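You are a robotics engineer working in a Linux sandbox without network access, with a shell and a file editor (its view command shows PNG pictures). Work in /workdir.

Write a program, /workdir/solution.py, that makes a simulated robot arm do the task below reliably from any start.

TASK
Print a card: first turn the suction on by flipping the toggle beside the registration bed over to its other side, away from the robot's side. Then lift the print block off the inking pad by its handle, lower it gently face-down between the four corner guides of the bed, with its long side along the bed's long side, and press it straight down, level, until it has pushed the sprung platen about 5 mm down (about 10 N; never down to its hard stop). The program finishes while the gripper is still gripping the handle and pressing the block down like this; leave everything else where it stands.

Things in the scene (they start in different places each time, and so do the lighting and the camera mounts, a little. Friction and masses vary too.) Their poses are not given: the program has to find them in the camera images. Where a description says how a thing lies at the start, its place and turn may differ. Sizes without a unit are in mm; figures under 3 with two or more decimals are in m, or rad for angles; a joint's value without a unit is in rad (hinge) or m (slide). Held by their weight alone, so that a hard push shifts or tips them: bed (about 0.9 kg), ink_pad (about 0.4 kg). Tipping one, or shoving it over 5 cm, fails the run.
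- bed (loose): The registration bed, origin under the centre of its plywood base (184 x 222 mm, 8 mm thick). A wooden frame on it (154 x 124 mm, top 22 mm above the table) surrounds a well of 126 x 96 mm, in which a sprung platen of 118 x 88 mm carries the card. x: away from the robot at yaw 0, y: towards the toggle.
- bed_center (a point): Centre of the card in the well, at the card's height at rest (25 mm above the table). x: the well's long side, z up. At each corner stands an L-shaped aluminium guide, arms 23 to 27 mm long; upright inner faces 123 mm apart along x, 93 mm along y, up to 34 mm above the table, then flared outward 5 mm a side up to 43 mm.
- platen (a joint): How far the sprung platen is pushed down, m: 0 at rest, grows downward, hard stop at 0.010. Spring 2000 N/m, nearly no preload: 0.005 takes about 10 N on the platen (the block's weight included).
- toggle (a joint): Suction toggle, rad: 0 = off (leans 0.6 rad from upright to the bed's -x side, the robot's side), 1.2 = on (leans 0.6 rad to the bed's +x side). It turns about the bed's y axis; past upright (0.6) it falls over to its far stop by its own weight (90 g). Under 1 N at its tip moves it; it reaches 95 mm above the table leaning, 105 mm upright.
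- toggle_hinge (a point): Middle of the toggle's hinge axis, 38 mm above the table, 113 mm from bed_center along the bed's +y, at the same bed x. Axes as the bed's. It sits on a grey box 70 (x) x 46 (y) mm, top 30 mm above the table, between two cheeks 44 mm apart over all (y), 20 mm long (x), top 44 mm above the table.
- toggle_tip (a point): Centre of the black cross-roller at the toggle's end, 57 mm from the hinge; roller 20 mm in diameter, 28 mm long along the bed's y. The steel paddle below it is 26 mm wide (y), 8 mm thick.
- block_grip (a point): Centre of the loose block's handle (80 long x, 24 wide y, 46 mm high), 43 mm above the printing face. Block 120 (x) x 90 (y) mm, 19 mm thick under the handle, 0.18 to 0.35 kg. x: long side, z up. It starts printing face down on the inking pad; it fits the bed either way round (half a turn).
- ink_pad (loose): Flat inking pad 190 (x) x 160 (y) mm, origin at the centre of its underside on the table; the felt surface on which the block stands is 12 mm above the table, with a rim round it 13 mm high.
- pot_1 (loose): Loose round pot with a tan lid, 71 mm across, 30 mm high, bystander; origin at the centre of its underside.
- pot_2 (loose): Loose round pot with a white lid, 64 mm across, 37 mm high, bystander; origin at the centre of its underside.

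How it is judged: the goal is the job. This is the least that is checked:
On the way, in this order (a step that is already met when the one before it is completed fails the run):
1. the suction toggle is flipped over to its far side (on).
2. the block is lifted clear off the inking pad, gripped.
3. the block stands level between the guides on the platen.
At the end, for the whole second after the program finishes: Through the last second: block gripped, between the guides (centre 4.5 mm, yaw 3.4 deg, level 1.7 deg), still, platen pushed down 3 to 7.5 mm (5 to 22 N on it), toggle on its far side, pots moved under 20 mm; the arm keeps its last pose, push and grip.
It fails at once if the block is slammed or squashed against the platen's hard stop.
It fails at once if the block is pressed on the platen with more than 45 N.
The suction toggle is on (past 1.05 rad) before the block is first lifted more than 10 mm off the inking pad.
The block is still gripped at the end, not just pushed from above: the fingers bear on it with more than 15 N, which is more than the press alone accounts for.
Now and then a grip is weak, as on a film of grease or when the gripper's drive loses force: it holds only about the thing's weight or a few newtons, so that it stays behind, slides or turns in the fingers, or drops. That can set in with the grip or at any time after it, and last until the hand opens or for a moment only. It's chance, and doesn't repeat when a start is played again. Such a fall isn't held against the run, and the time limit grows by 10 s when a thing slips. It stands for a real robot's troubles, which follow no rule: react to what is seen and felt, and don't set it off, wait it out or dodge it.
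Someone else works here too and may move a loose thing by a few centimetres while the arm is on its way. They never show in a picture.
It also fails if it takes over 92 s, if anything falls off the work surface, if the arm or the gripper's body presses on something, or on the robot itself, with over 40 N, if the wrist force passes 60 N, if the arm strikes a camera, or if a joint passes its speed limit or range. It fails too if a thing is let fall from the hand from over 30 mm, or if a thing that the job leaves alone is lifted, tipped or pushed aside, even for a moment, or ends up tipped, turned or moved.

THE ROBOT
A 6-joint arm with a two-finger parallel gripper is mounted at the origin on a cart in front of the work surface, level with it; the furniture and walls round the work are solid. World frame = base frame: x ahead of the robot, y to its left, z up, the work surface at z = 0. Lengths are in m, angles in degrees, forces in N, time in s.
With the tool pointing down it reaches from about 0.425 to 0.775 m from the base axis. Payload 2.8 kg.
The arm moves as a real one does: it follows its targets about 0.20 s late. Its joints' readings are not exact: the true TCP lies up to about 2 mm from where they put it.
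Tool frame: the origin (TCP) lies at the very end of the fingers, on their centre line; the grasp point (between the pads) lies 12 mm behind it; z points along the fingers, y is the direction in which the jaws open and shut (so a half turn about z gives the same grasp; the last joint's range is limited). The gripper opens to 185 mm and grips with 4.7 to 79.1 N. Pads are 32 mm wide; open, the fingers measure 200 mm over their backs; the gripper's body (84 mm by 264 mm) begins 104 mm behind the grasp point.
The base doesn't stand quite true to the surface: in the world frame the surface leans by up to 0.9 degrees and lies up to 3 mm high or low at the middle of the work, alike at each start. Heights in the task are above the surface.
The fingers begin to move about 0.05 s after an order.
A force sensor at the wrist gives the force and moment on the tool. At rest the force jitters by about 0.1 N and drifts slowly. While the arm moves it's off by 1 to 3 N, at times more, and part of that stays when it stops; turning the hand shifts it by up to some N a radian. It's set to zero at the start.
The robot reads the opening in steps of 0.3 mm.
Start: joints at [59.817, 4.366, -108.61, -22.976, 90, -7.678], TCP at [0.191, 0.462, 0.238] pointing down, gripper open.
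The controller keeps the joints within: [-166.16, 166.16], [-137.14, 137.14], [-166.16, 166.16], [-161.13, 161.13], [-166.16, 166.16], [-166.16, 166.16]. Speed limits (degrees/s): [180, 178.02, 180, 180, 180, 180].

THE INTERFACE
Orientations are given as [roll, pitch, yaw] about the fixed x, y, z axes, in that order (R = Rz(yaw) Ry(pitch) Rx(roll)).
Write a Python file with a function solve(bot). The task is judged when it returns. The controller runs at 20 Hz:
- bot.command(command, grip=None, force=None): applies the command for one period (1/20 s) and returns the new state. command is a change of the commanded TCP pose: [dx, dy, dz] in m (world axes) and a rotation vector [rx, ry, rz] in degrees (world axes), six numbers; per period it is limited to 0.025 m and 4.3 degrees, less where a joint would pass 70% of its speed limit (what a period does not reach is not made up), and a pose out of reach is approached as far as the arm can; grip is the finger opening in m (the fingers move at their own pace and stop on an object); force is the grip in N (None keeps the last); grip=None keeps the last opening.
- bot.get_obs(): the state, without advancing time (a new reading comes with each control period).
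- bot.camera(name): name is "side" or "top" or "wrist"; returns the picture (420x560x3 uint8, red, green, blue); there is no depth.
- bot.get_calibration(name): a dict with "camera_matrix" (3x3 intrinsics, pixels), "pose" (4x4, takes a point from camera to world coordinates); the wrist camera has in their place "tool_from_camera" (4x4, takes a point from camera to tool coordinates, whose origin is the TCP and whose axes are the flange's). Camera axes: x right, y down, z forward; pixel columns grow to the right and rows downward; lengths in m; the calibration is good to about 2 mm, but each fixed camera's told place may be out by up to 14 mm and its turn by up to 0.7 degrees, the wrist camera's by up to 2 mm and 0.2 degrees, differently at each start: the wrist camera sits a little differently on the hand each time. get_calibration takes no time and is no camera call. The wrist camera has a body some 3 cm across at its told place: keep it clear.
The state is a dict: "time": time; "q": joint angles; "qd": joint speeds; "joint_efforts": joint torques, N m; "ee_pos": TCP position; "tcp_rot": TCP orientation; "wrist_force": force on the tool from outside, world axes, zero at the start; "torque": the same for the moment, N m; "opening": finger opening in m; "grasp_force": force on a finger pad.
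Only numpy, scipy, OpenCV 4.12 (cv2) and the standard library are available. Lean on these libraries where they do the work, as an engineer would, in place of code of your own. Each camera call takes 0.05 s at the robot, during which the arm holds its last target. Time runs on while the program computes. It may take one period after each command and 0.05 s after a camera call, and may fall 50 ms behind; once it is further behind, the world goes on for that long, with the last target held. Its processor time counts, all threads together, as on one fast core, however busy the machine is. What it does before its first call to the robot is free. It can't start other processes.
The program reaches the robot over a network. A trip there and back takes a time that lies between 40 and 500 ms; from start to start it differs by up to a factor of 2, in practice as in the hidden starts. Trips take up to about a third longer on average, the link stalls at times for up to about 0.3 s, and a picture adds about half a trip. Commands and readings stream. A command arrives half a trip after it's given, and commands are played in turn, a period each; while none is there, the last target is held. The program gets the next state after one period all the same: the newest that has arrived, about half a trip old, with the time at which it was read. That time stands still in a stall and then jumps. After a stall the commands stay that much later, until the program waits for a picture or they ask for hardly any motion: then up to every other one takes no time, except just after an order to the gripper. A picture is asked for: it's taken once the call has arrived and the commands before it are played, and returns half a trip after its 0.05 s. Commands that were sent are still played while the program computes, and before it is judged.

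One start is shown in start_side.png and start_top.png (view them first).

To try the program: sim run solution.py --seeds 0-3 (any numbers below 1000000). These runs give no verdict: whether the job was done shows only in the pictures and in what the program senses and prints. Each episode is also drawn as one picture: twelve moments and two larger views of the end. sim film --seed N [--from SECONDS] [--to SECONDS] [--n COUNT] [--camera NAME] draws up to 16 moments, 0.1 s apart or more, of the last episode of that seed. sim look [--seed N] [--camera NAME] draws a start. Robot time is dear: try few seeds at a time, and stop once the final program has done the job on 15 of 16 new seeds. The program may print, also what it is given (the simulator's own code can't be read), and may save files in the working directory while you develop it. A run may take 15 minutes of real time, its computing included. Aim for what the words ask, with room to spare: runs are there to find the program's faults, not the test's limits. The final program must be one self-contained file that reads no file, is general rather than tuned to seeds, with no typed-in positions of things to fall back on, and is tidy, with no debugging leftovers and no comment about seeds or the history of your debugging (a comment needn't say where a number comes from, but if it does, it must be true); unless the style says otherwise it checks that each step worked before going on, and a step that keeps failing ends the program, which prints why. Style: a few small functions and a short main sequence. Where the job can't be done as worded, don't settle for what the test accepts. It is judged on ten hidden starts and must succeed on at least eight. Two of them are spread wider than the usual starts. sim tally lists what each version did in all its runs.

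View /workdir/start_side.png

View /workdir/start_top.png

```bash
cd /workdir; ls -la; sim --help; sim run --help; sim look --help; sim film --help; nproc; python3 -V
```

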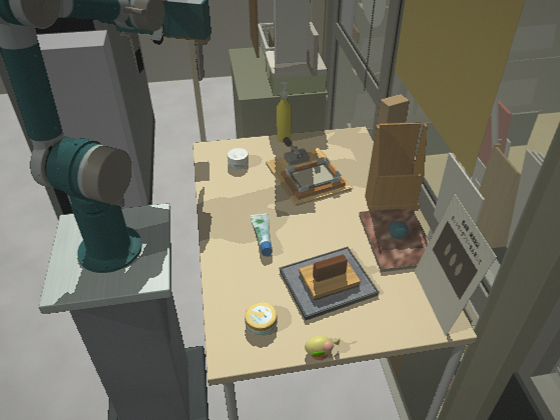

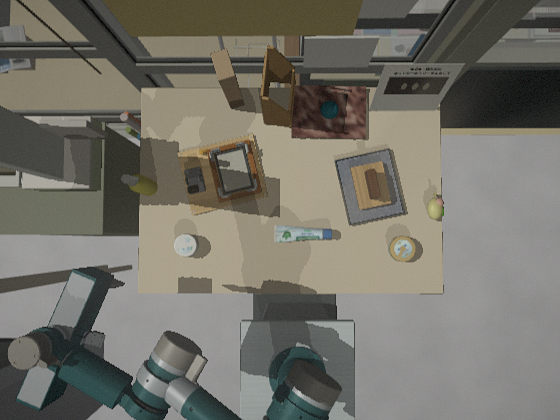

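```text
total 684
drwxr-xr-x  3 agent agent   4096 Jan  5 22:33 .
drwxr-xr-x 23 root  root    4096 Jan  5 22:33 ..
drwxr-xr-x  2 agent agent   4096 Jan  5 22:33 pics
-rw-r--r--  1 agent agent 320782 Jan  1  1970 start_side.png
-rw-r--r--  1 agent agent 363341 Jan  1  1970 start_top.png
usage: sim [-h] {run,look,film,tally} ...

positional arguments:
  {run,look,film,tally}

options:
  -h, --help            show this help message and exit
usage: sim run [-h] [--seeds SEEDS] [--film] program

positional arguments:
  program

options:
  -h, --help     show this help message and exit
  --seeds SEEDS
  --film
usage: sim look [-h] [--seed SEED] [--camera CAMERA]

options:
  -h, --help       show this help message and exit
  --seed SEED
  --camera CAMERA
usage: sim film [-h] [--seed SEED] [--from START] [--to STOP] [--n N]
                [--camera CAMERA]

options:
  -h, --help       show this help message and exit
  --seed SEED
  --from START
  --to STOP
  --n N
  --camera CAMERA
4
Python 3.13.15
```

```bash
cd /workdir; for s in 0 1 2; do sim look --seed $s; done; sim look --seed 0 --camera wrist; ls -la pics; sim tally; python3 -c "import cv2,scipy;print(cv2.__version__,scipy.__version__)"; pip list 2>/dev/null
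```

```text
picture: /workdir/pics/look_1.png
picture: /workdir/pics/look_2.png
picture: /workdir/pics/look_3.png
picture: /workdir/pics/look_4.png
total 1208
drwxr-xr-x 2 agent agent   4096 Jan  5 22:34 .
drwxr-xr-x 3 agent agent   4096 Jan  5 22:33 ..
-rw-r--r-- 1 agent agent 322164 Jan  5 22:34 look_1.png
-rw-r--r-- 1 agent agent 326525 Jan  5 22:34 look_2.png
-rw-r--r-- 1 agent agent 328037 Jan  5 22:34 look_3.png
-rw-r--r-- 1 agent agent 241821 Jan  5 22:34 look_4.png
no runs yet
4.12.0 1.16.1
```

```bash
cd /workdir; for s in 0 1 2 3 4 5 6 7 8 9 10 11; do sim look --seed $s --camera top; done; python3 -c "
import cv2,numpy as np
im=[cv2.imread(f'pics/look_{i}.png') for i in range(1,17)]
print([i.shape for i in im])
cv2.imwrite('m1.png',np.vstack([np.hstack(im[0:2]),np.hstack(im[2:4])]))
cv2.imwrite('m2.png',np.vstack([np.hstack(im[4+3*k:7+3*k]) for k in range(4)]))"
```

View /workdir/m1.png

View /workdir/m2.png

```text
picture: /workdir/pics/look_5.png
picture: /workdir/pics/look_6.png
picture: /workdir/pics/look_7.png
picture: /workdir/pics/look_8.png
picture: /workdir/pics/look_9.png
picture: /workdir/pics/look_10.png
picture: /workdir/pics/look_11.png
picture: /workdir/pics/look_12.png
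picture: /workdir/pics/look_13.png
picture: /workdir/pics/look_14.png
picture: /workdir/pics/look_15.png
picture: /workdir/pics/look_16.png
[(420, 560, 3), (420, 560, 3), (420, 560, 3), (420, 560, 3), (420, 560, 3), (420, 560, 3), (420, 560, 3), (420, 560, 3), (420, 560, 3), (420, 560, 3), (420, 560, 3), (420, 560, 3), (420, 560, 3), (420, 560, 3), (420, 560, 3), (420, 560, 3)]
```

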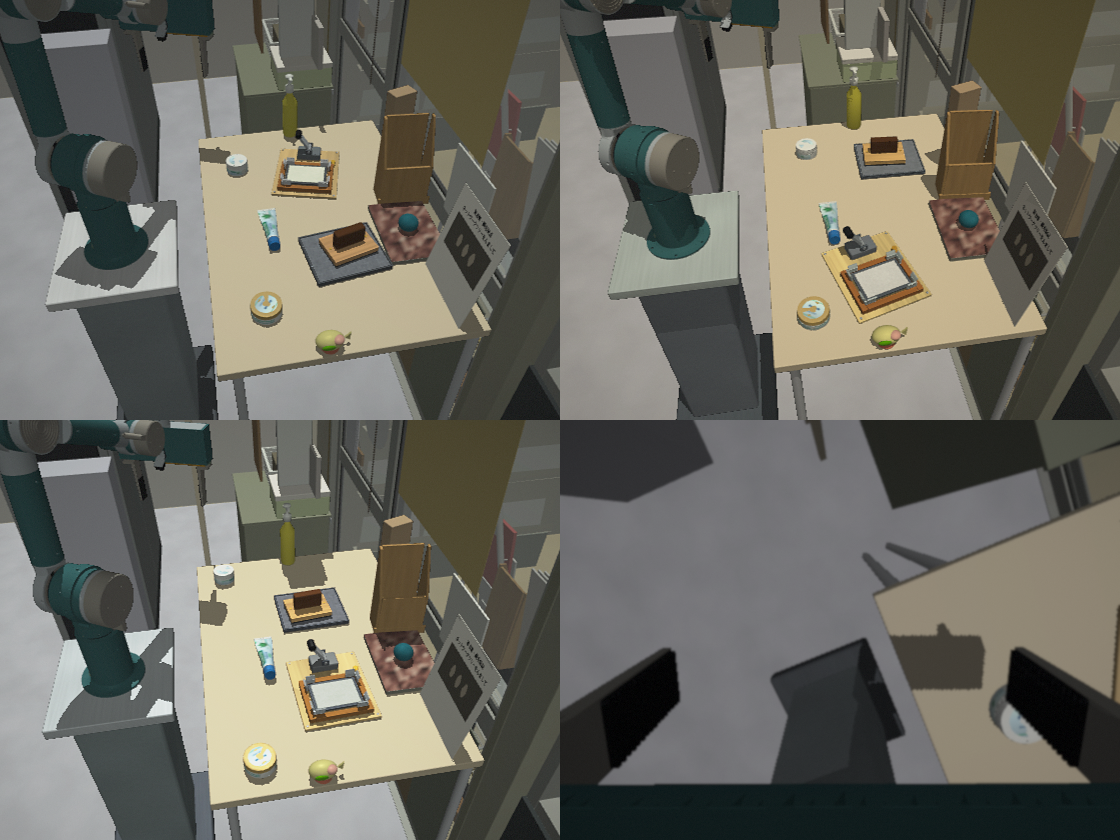

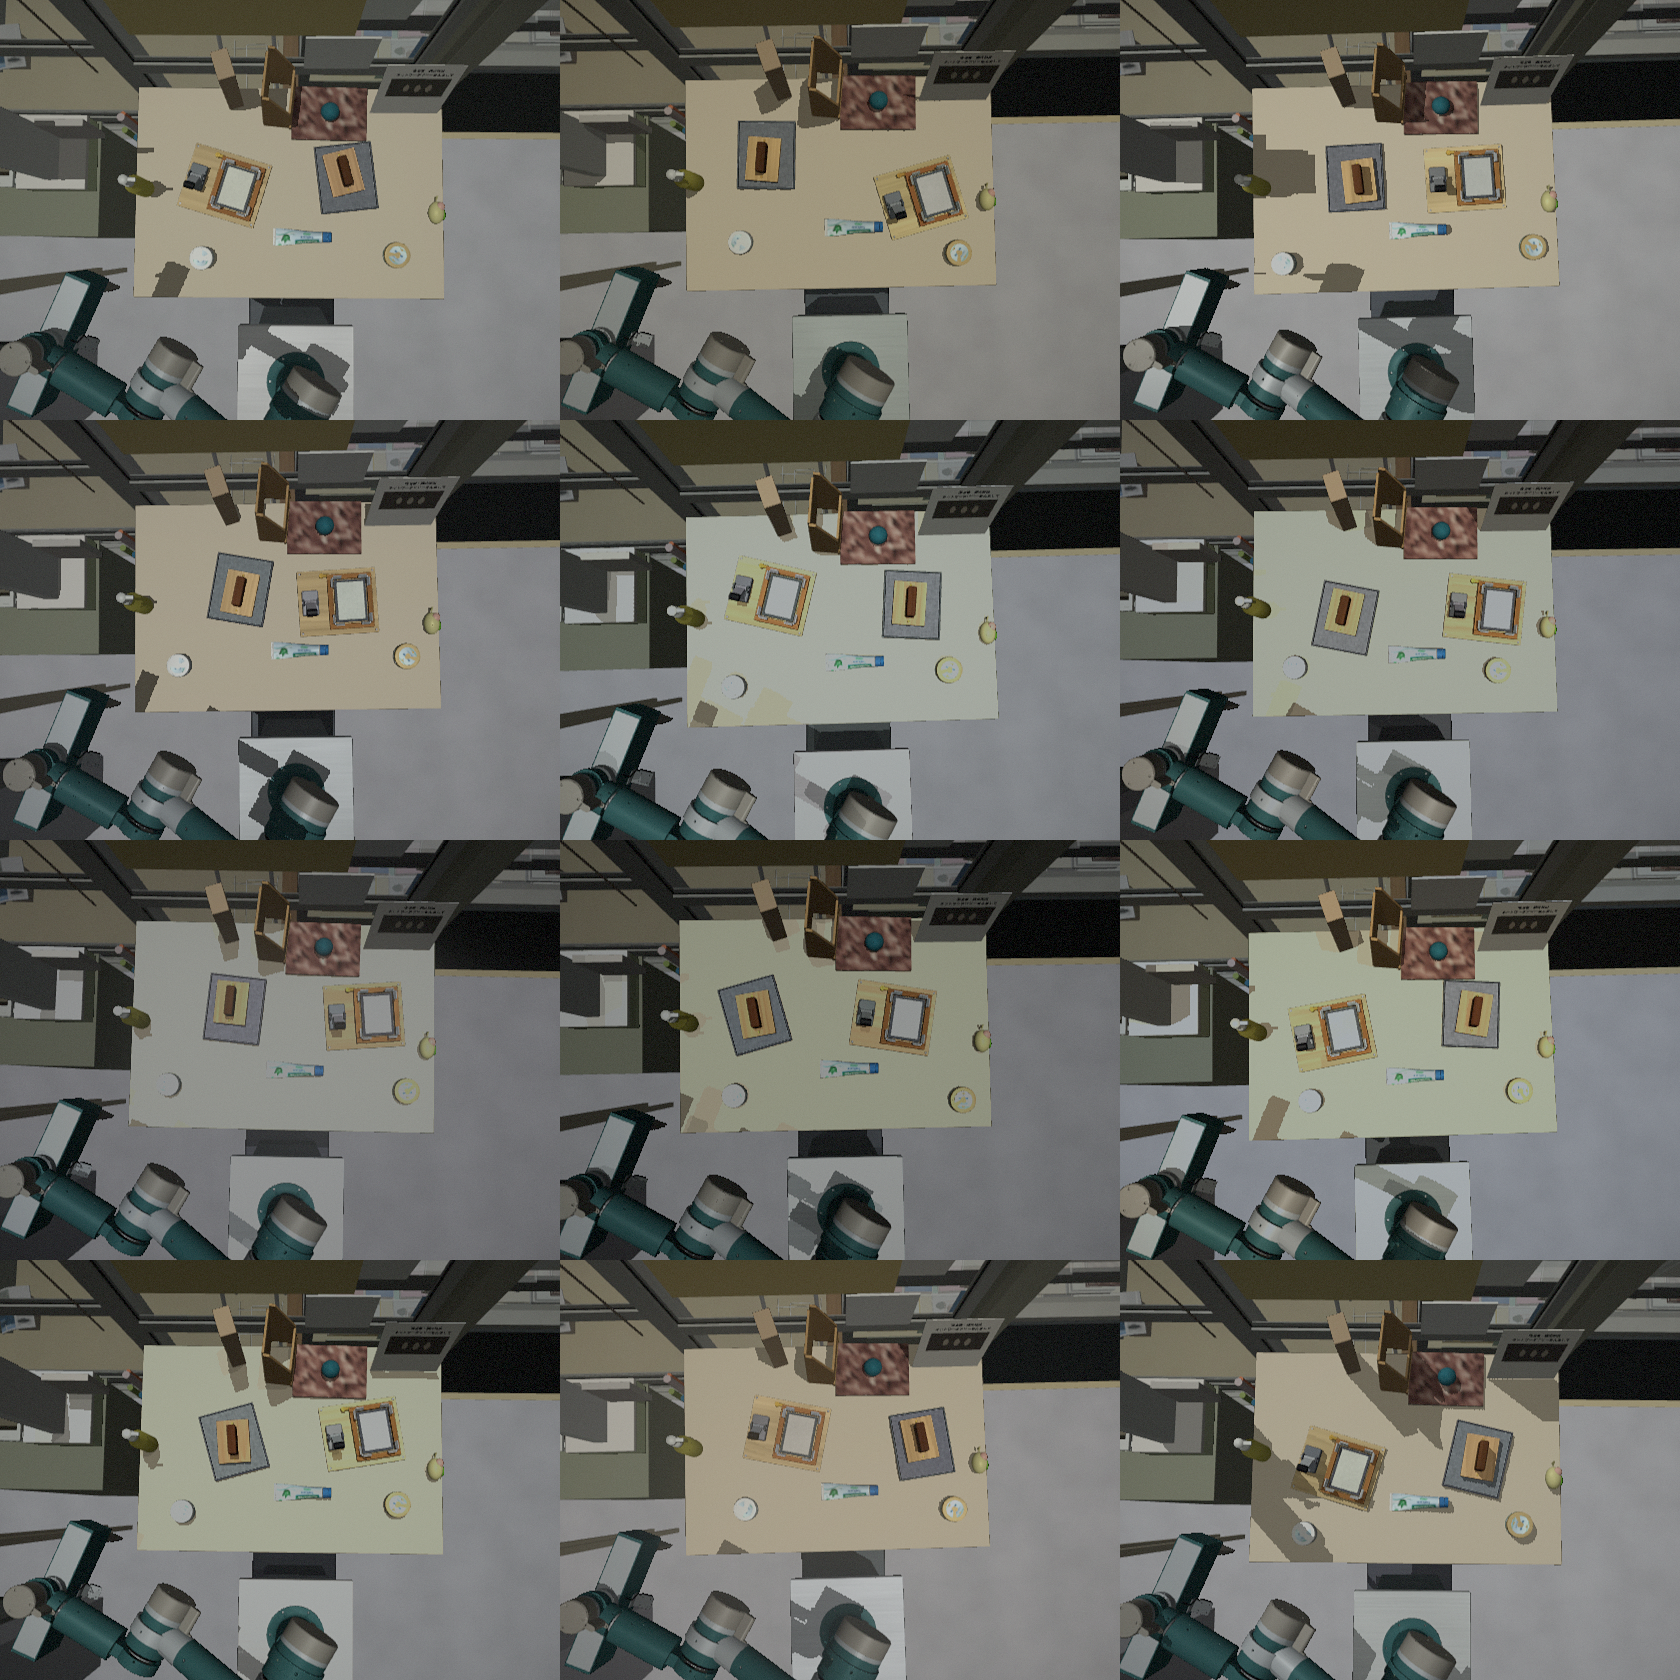

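```bash
cd /workdir; mkdir -p data; cat > probe0.py <<'E'
import numpy as np, pickle,time
np.set_printoptions(precision=4,suppress=True)
def solve(bot):
    print(bot.get_obs())
    d={}
    for n in ('top','side','wrist'):
        c=bot.get_calibration(n); print(n,c); d[n]=(c,bot.camera(n)); print(bot.get_obs()['time'])
    pickle.dump(d,open('data/p0.pkl','wb'))
E
sim run probe0.py --seeds 0; ls data
```

```text
seed 0: ran (2.24 s)
  peaks (forces smoothed over 0.04 s; joint_speed as a share of its limit): {'wrist_N': 0.02, 'joint_speed': 0.0}
  printed:
    {'time': 0.0, 'q': array([  59.816 ,    4.3969, -108.657 ,  -22.9452,   90.0004,   -7.6805]), 'qd': array([ 0.0817, -0.0588, -0.1831, -0.0838, -0.1359, -0.0059]), 'joint_efforts': array([ -0.1058, -20.4579,  18.09  ,  -5.4339,  -0.0203,   0.014 ]), 'ee_pos': array([0.1911, 0.4615, 0.2377]), 'tcp_rot': array([-179.985 ,    0.1077,   67.4965]), 'wrist_force': array([0., 0., 0.]), 'torque': array([-0.0001, -0.0008,  0.0005]), 'grasp_force': 0.0, 'opening': 0.184704}
    top {'camera_matrix': array([[498.9737,   0.    , 284.584 ],
           [  0.    , 498.9737, 210.999 ],
           [  0.    ,   0.    ,   1.    ]]), 'pose': array([[-0.003 , -0.9984,  0.056 ,  0.3935],
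           [-1.    ,  0.0031,  0.0017,  0.0309],
           [-0.0019, -0.056 , -0.9984,  1.3961],
           [ 0.    ,  0.    ,  0.    ,  1.    ]])}
    0.2167
    side {'camera_matrix': array([[511.1045,   0.    , 288.1029],
           [  0.    , 511.1045, 198.3975],
           [  0.    ,   0.    ,   1.    ]]), 'pose': array([[ 0.9841, -0.1365,  0.1139,  0.2911],
           [-0.1751, -0.6339,  0.7534, -0.9766],
           [-0.0306, -0.7613, -0.6477,  0.9257],
           [ 0.    ,  0.    ,  0.    ,  1.    ]])}
    0.5667
    wrist {'camera_matrix': array([[395.3363,   0.    , 279.8466],
           [  0.    , 395.3363, 205.0957],
           [  0.    ,   0.    ,   1.    ]]), 'tool_from_camera': array([[ 0.0003, -0.9704, -0.2415,  0.0803],
           [ 1.    ,  0.    ,  0.0012, -0.0013],
           [-0.0012, -0.2415,  0.9704, -0.2118],
           [ 0.    ,  0.    ,  0.    ,  1.    ]])}
    0.8417
1 run
p0.pkl
```

```bash
cd /workdir; ls; cat > t0.py <<'E'
import pickle,cv2,numpy as np
d=pickle.load(open('data/p0.pkl','rb'))
t=d['top'][1][20:320,100:480,::-1]; s=d['side'][1][60:380,170:520,::-1]
cv2.imwrite('m1.png',cv2.resize(t,None,fx=4,fy=4,interpolation=cv2.INTER_CUBIC))
cv2.imwrite('m2.png',cv2.resize(s,None,fx=4,fy=4,interpolation=cv2.INTER_CUBIC))
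E
python3 t0.py
```

View /workdir/m1.png

View /workdir/m2.png

```text
data
m1.png
m2.png
pics
probe0.py
start_side.png
start_top.png
```

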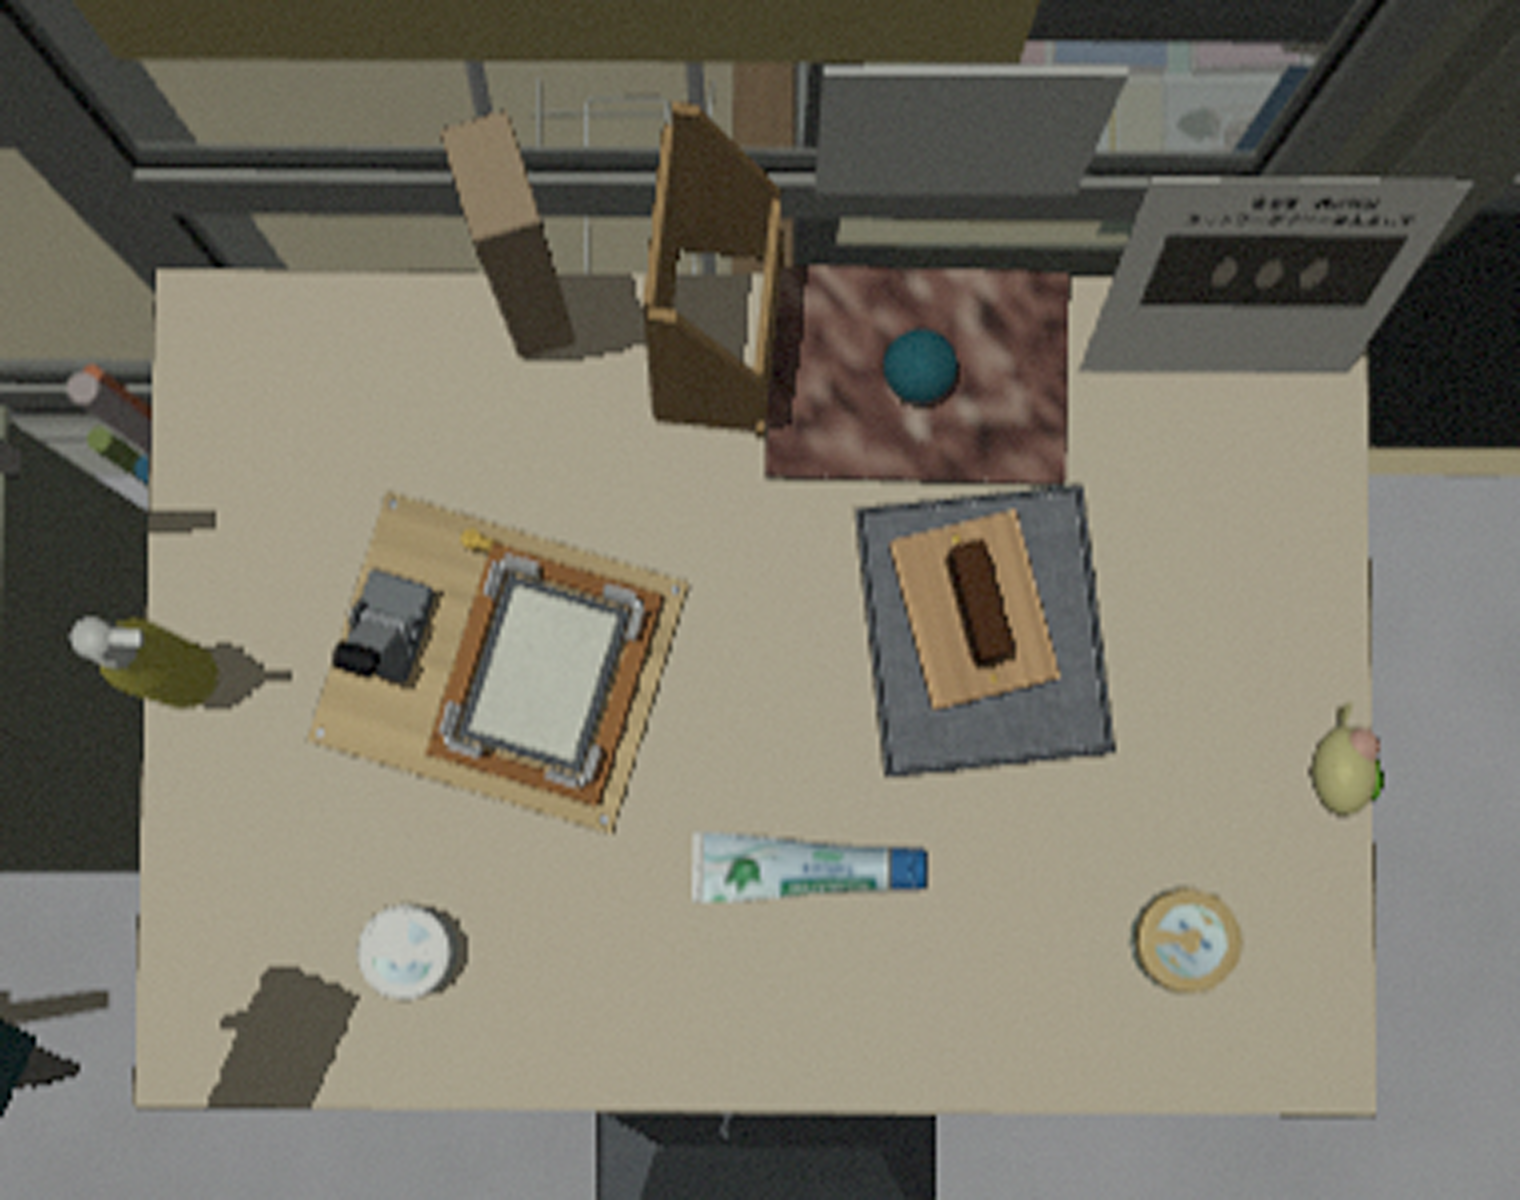

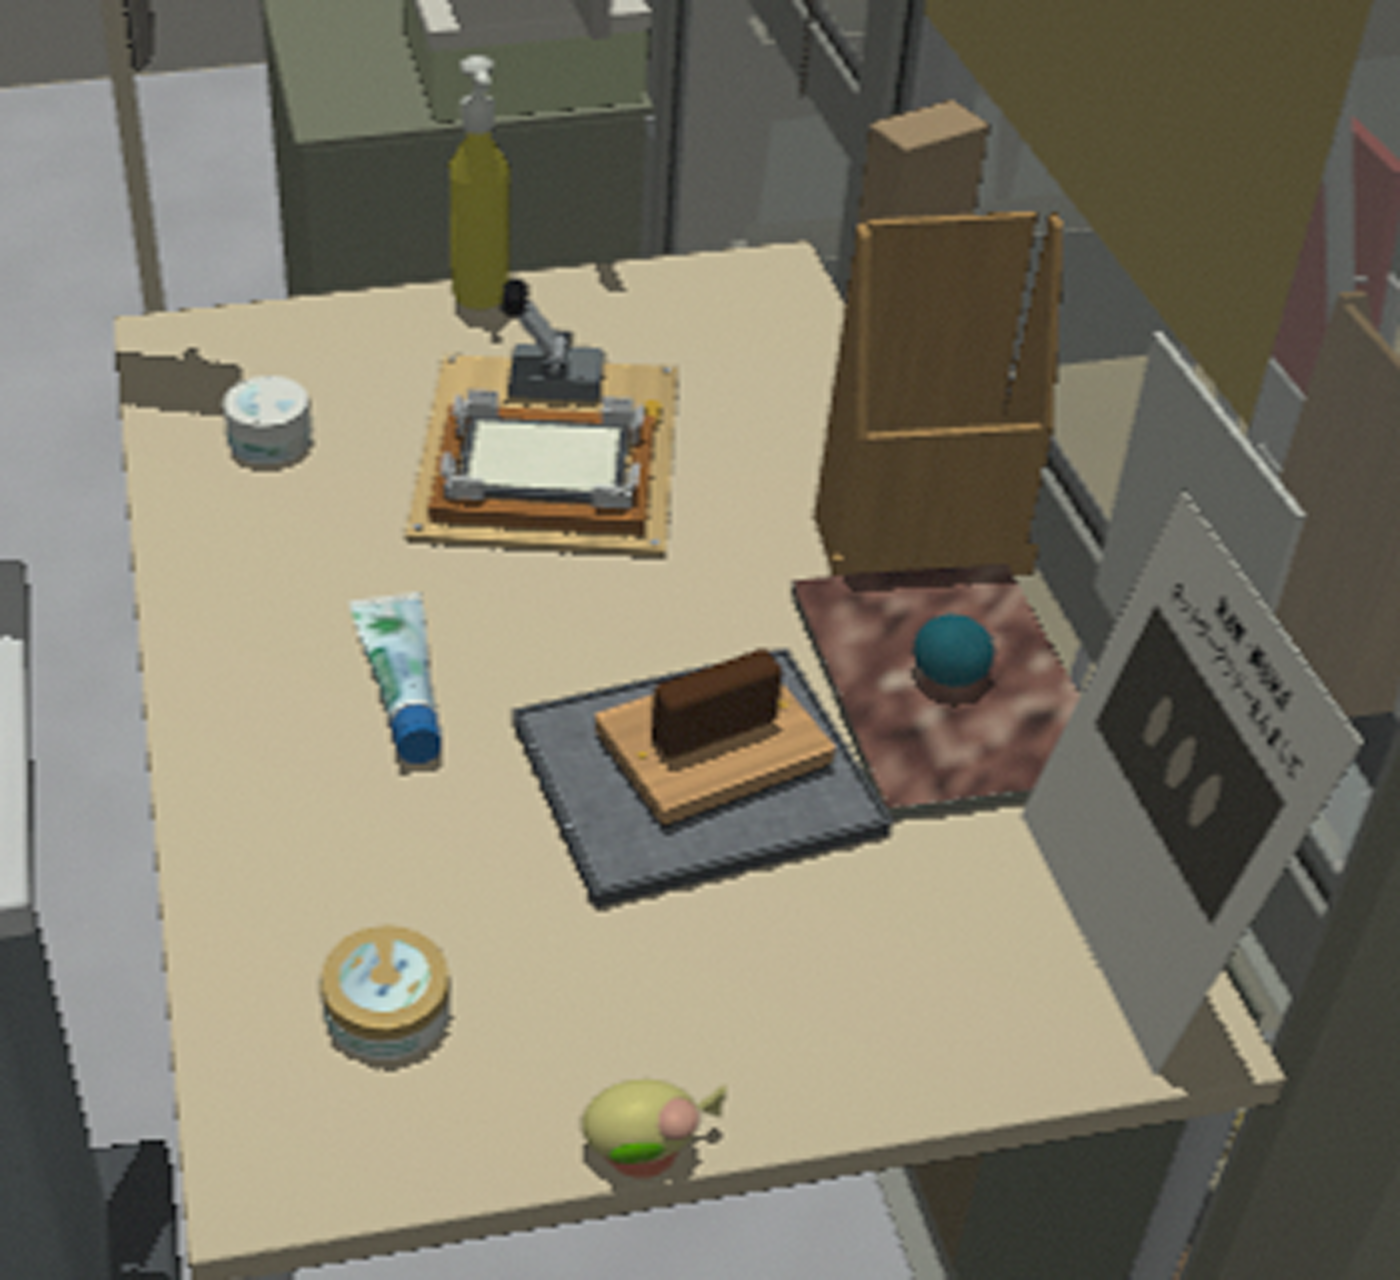

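```bash
cd /workdir; cat > t1.py <<'E'
import pickle,cv2,numpy as np
np.set_printoptions(precision=3,suppress=True)
d=pickle.load(open('data/p0.pkl','rb'))
P={n:d[n][0]['camera_matrix']@np.linalg.inv(d[n][0]['pose'])[:3] for n in('top','side')}
def tri(n,a,b):
    a=np.array(a)/4+[100,20];b=np.array(b)/4+[170,60]
    X=cv2.triangulatePoints(P['top'],P['side'],a,b)[:,0];print(n,X[:3]/X[3])
tri('bottle top',(90,637),(477,65));tri('bottle shoulder',(135,660),(480,170))
tri('holder top near',(660,315),(865,228));tri('holder foot',(762,430),(838,565));tri('holder foot2',(657,420),(818,520))
tri('box top',(540,225),(908,150));tri('sign',(1150,182),(1187,495))
tri('card',(542,672),(545,457));tri('handle',(980,600),(715,675));tri('roller',(355,657),(514,297))
tri('tc',(135,1105),(117,318));tri('tc',(1375,1112),(192,1265));tri('tc',(157,270),(808,243));tri('toy',(1345,770),(640,1115))
E
python3 t1.py
```

```text
bottle top [0.529 0.423 0.205]
bottle shoulder [0.527 0.423 0.115]
holder top near [0.716 0.08  0.241]
holder foot [0.698 0.017 0.017]
holder foot2 [ 0.71   0.092 -0.006]
box top [0.766 0.149 0.252]
sign [ 0.796 -0.209  0.239]
card [0.527 0.17  0.021]
handle [ 0.57  -0.127  0.074]
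roller [0.53  0.287 0.083]
tc [ 0.229  0.453 -0.001]
tc [ 0.225 -0.408 -0.003]
tc [ 0.816  0.449 -0.006]
toy [ 0.461 -0.384  0.023]
```

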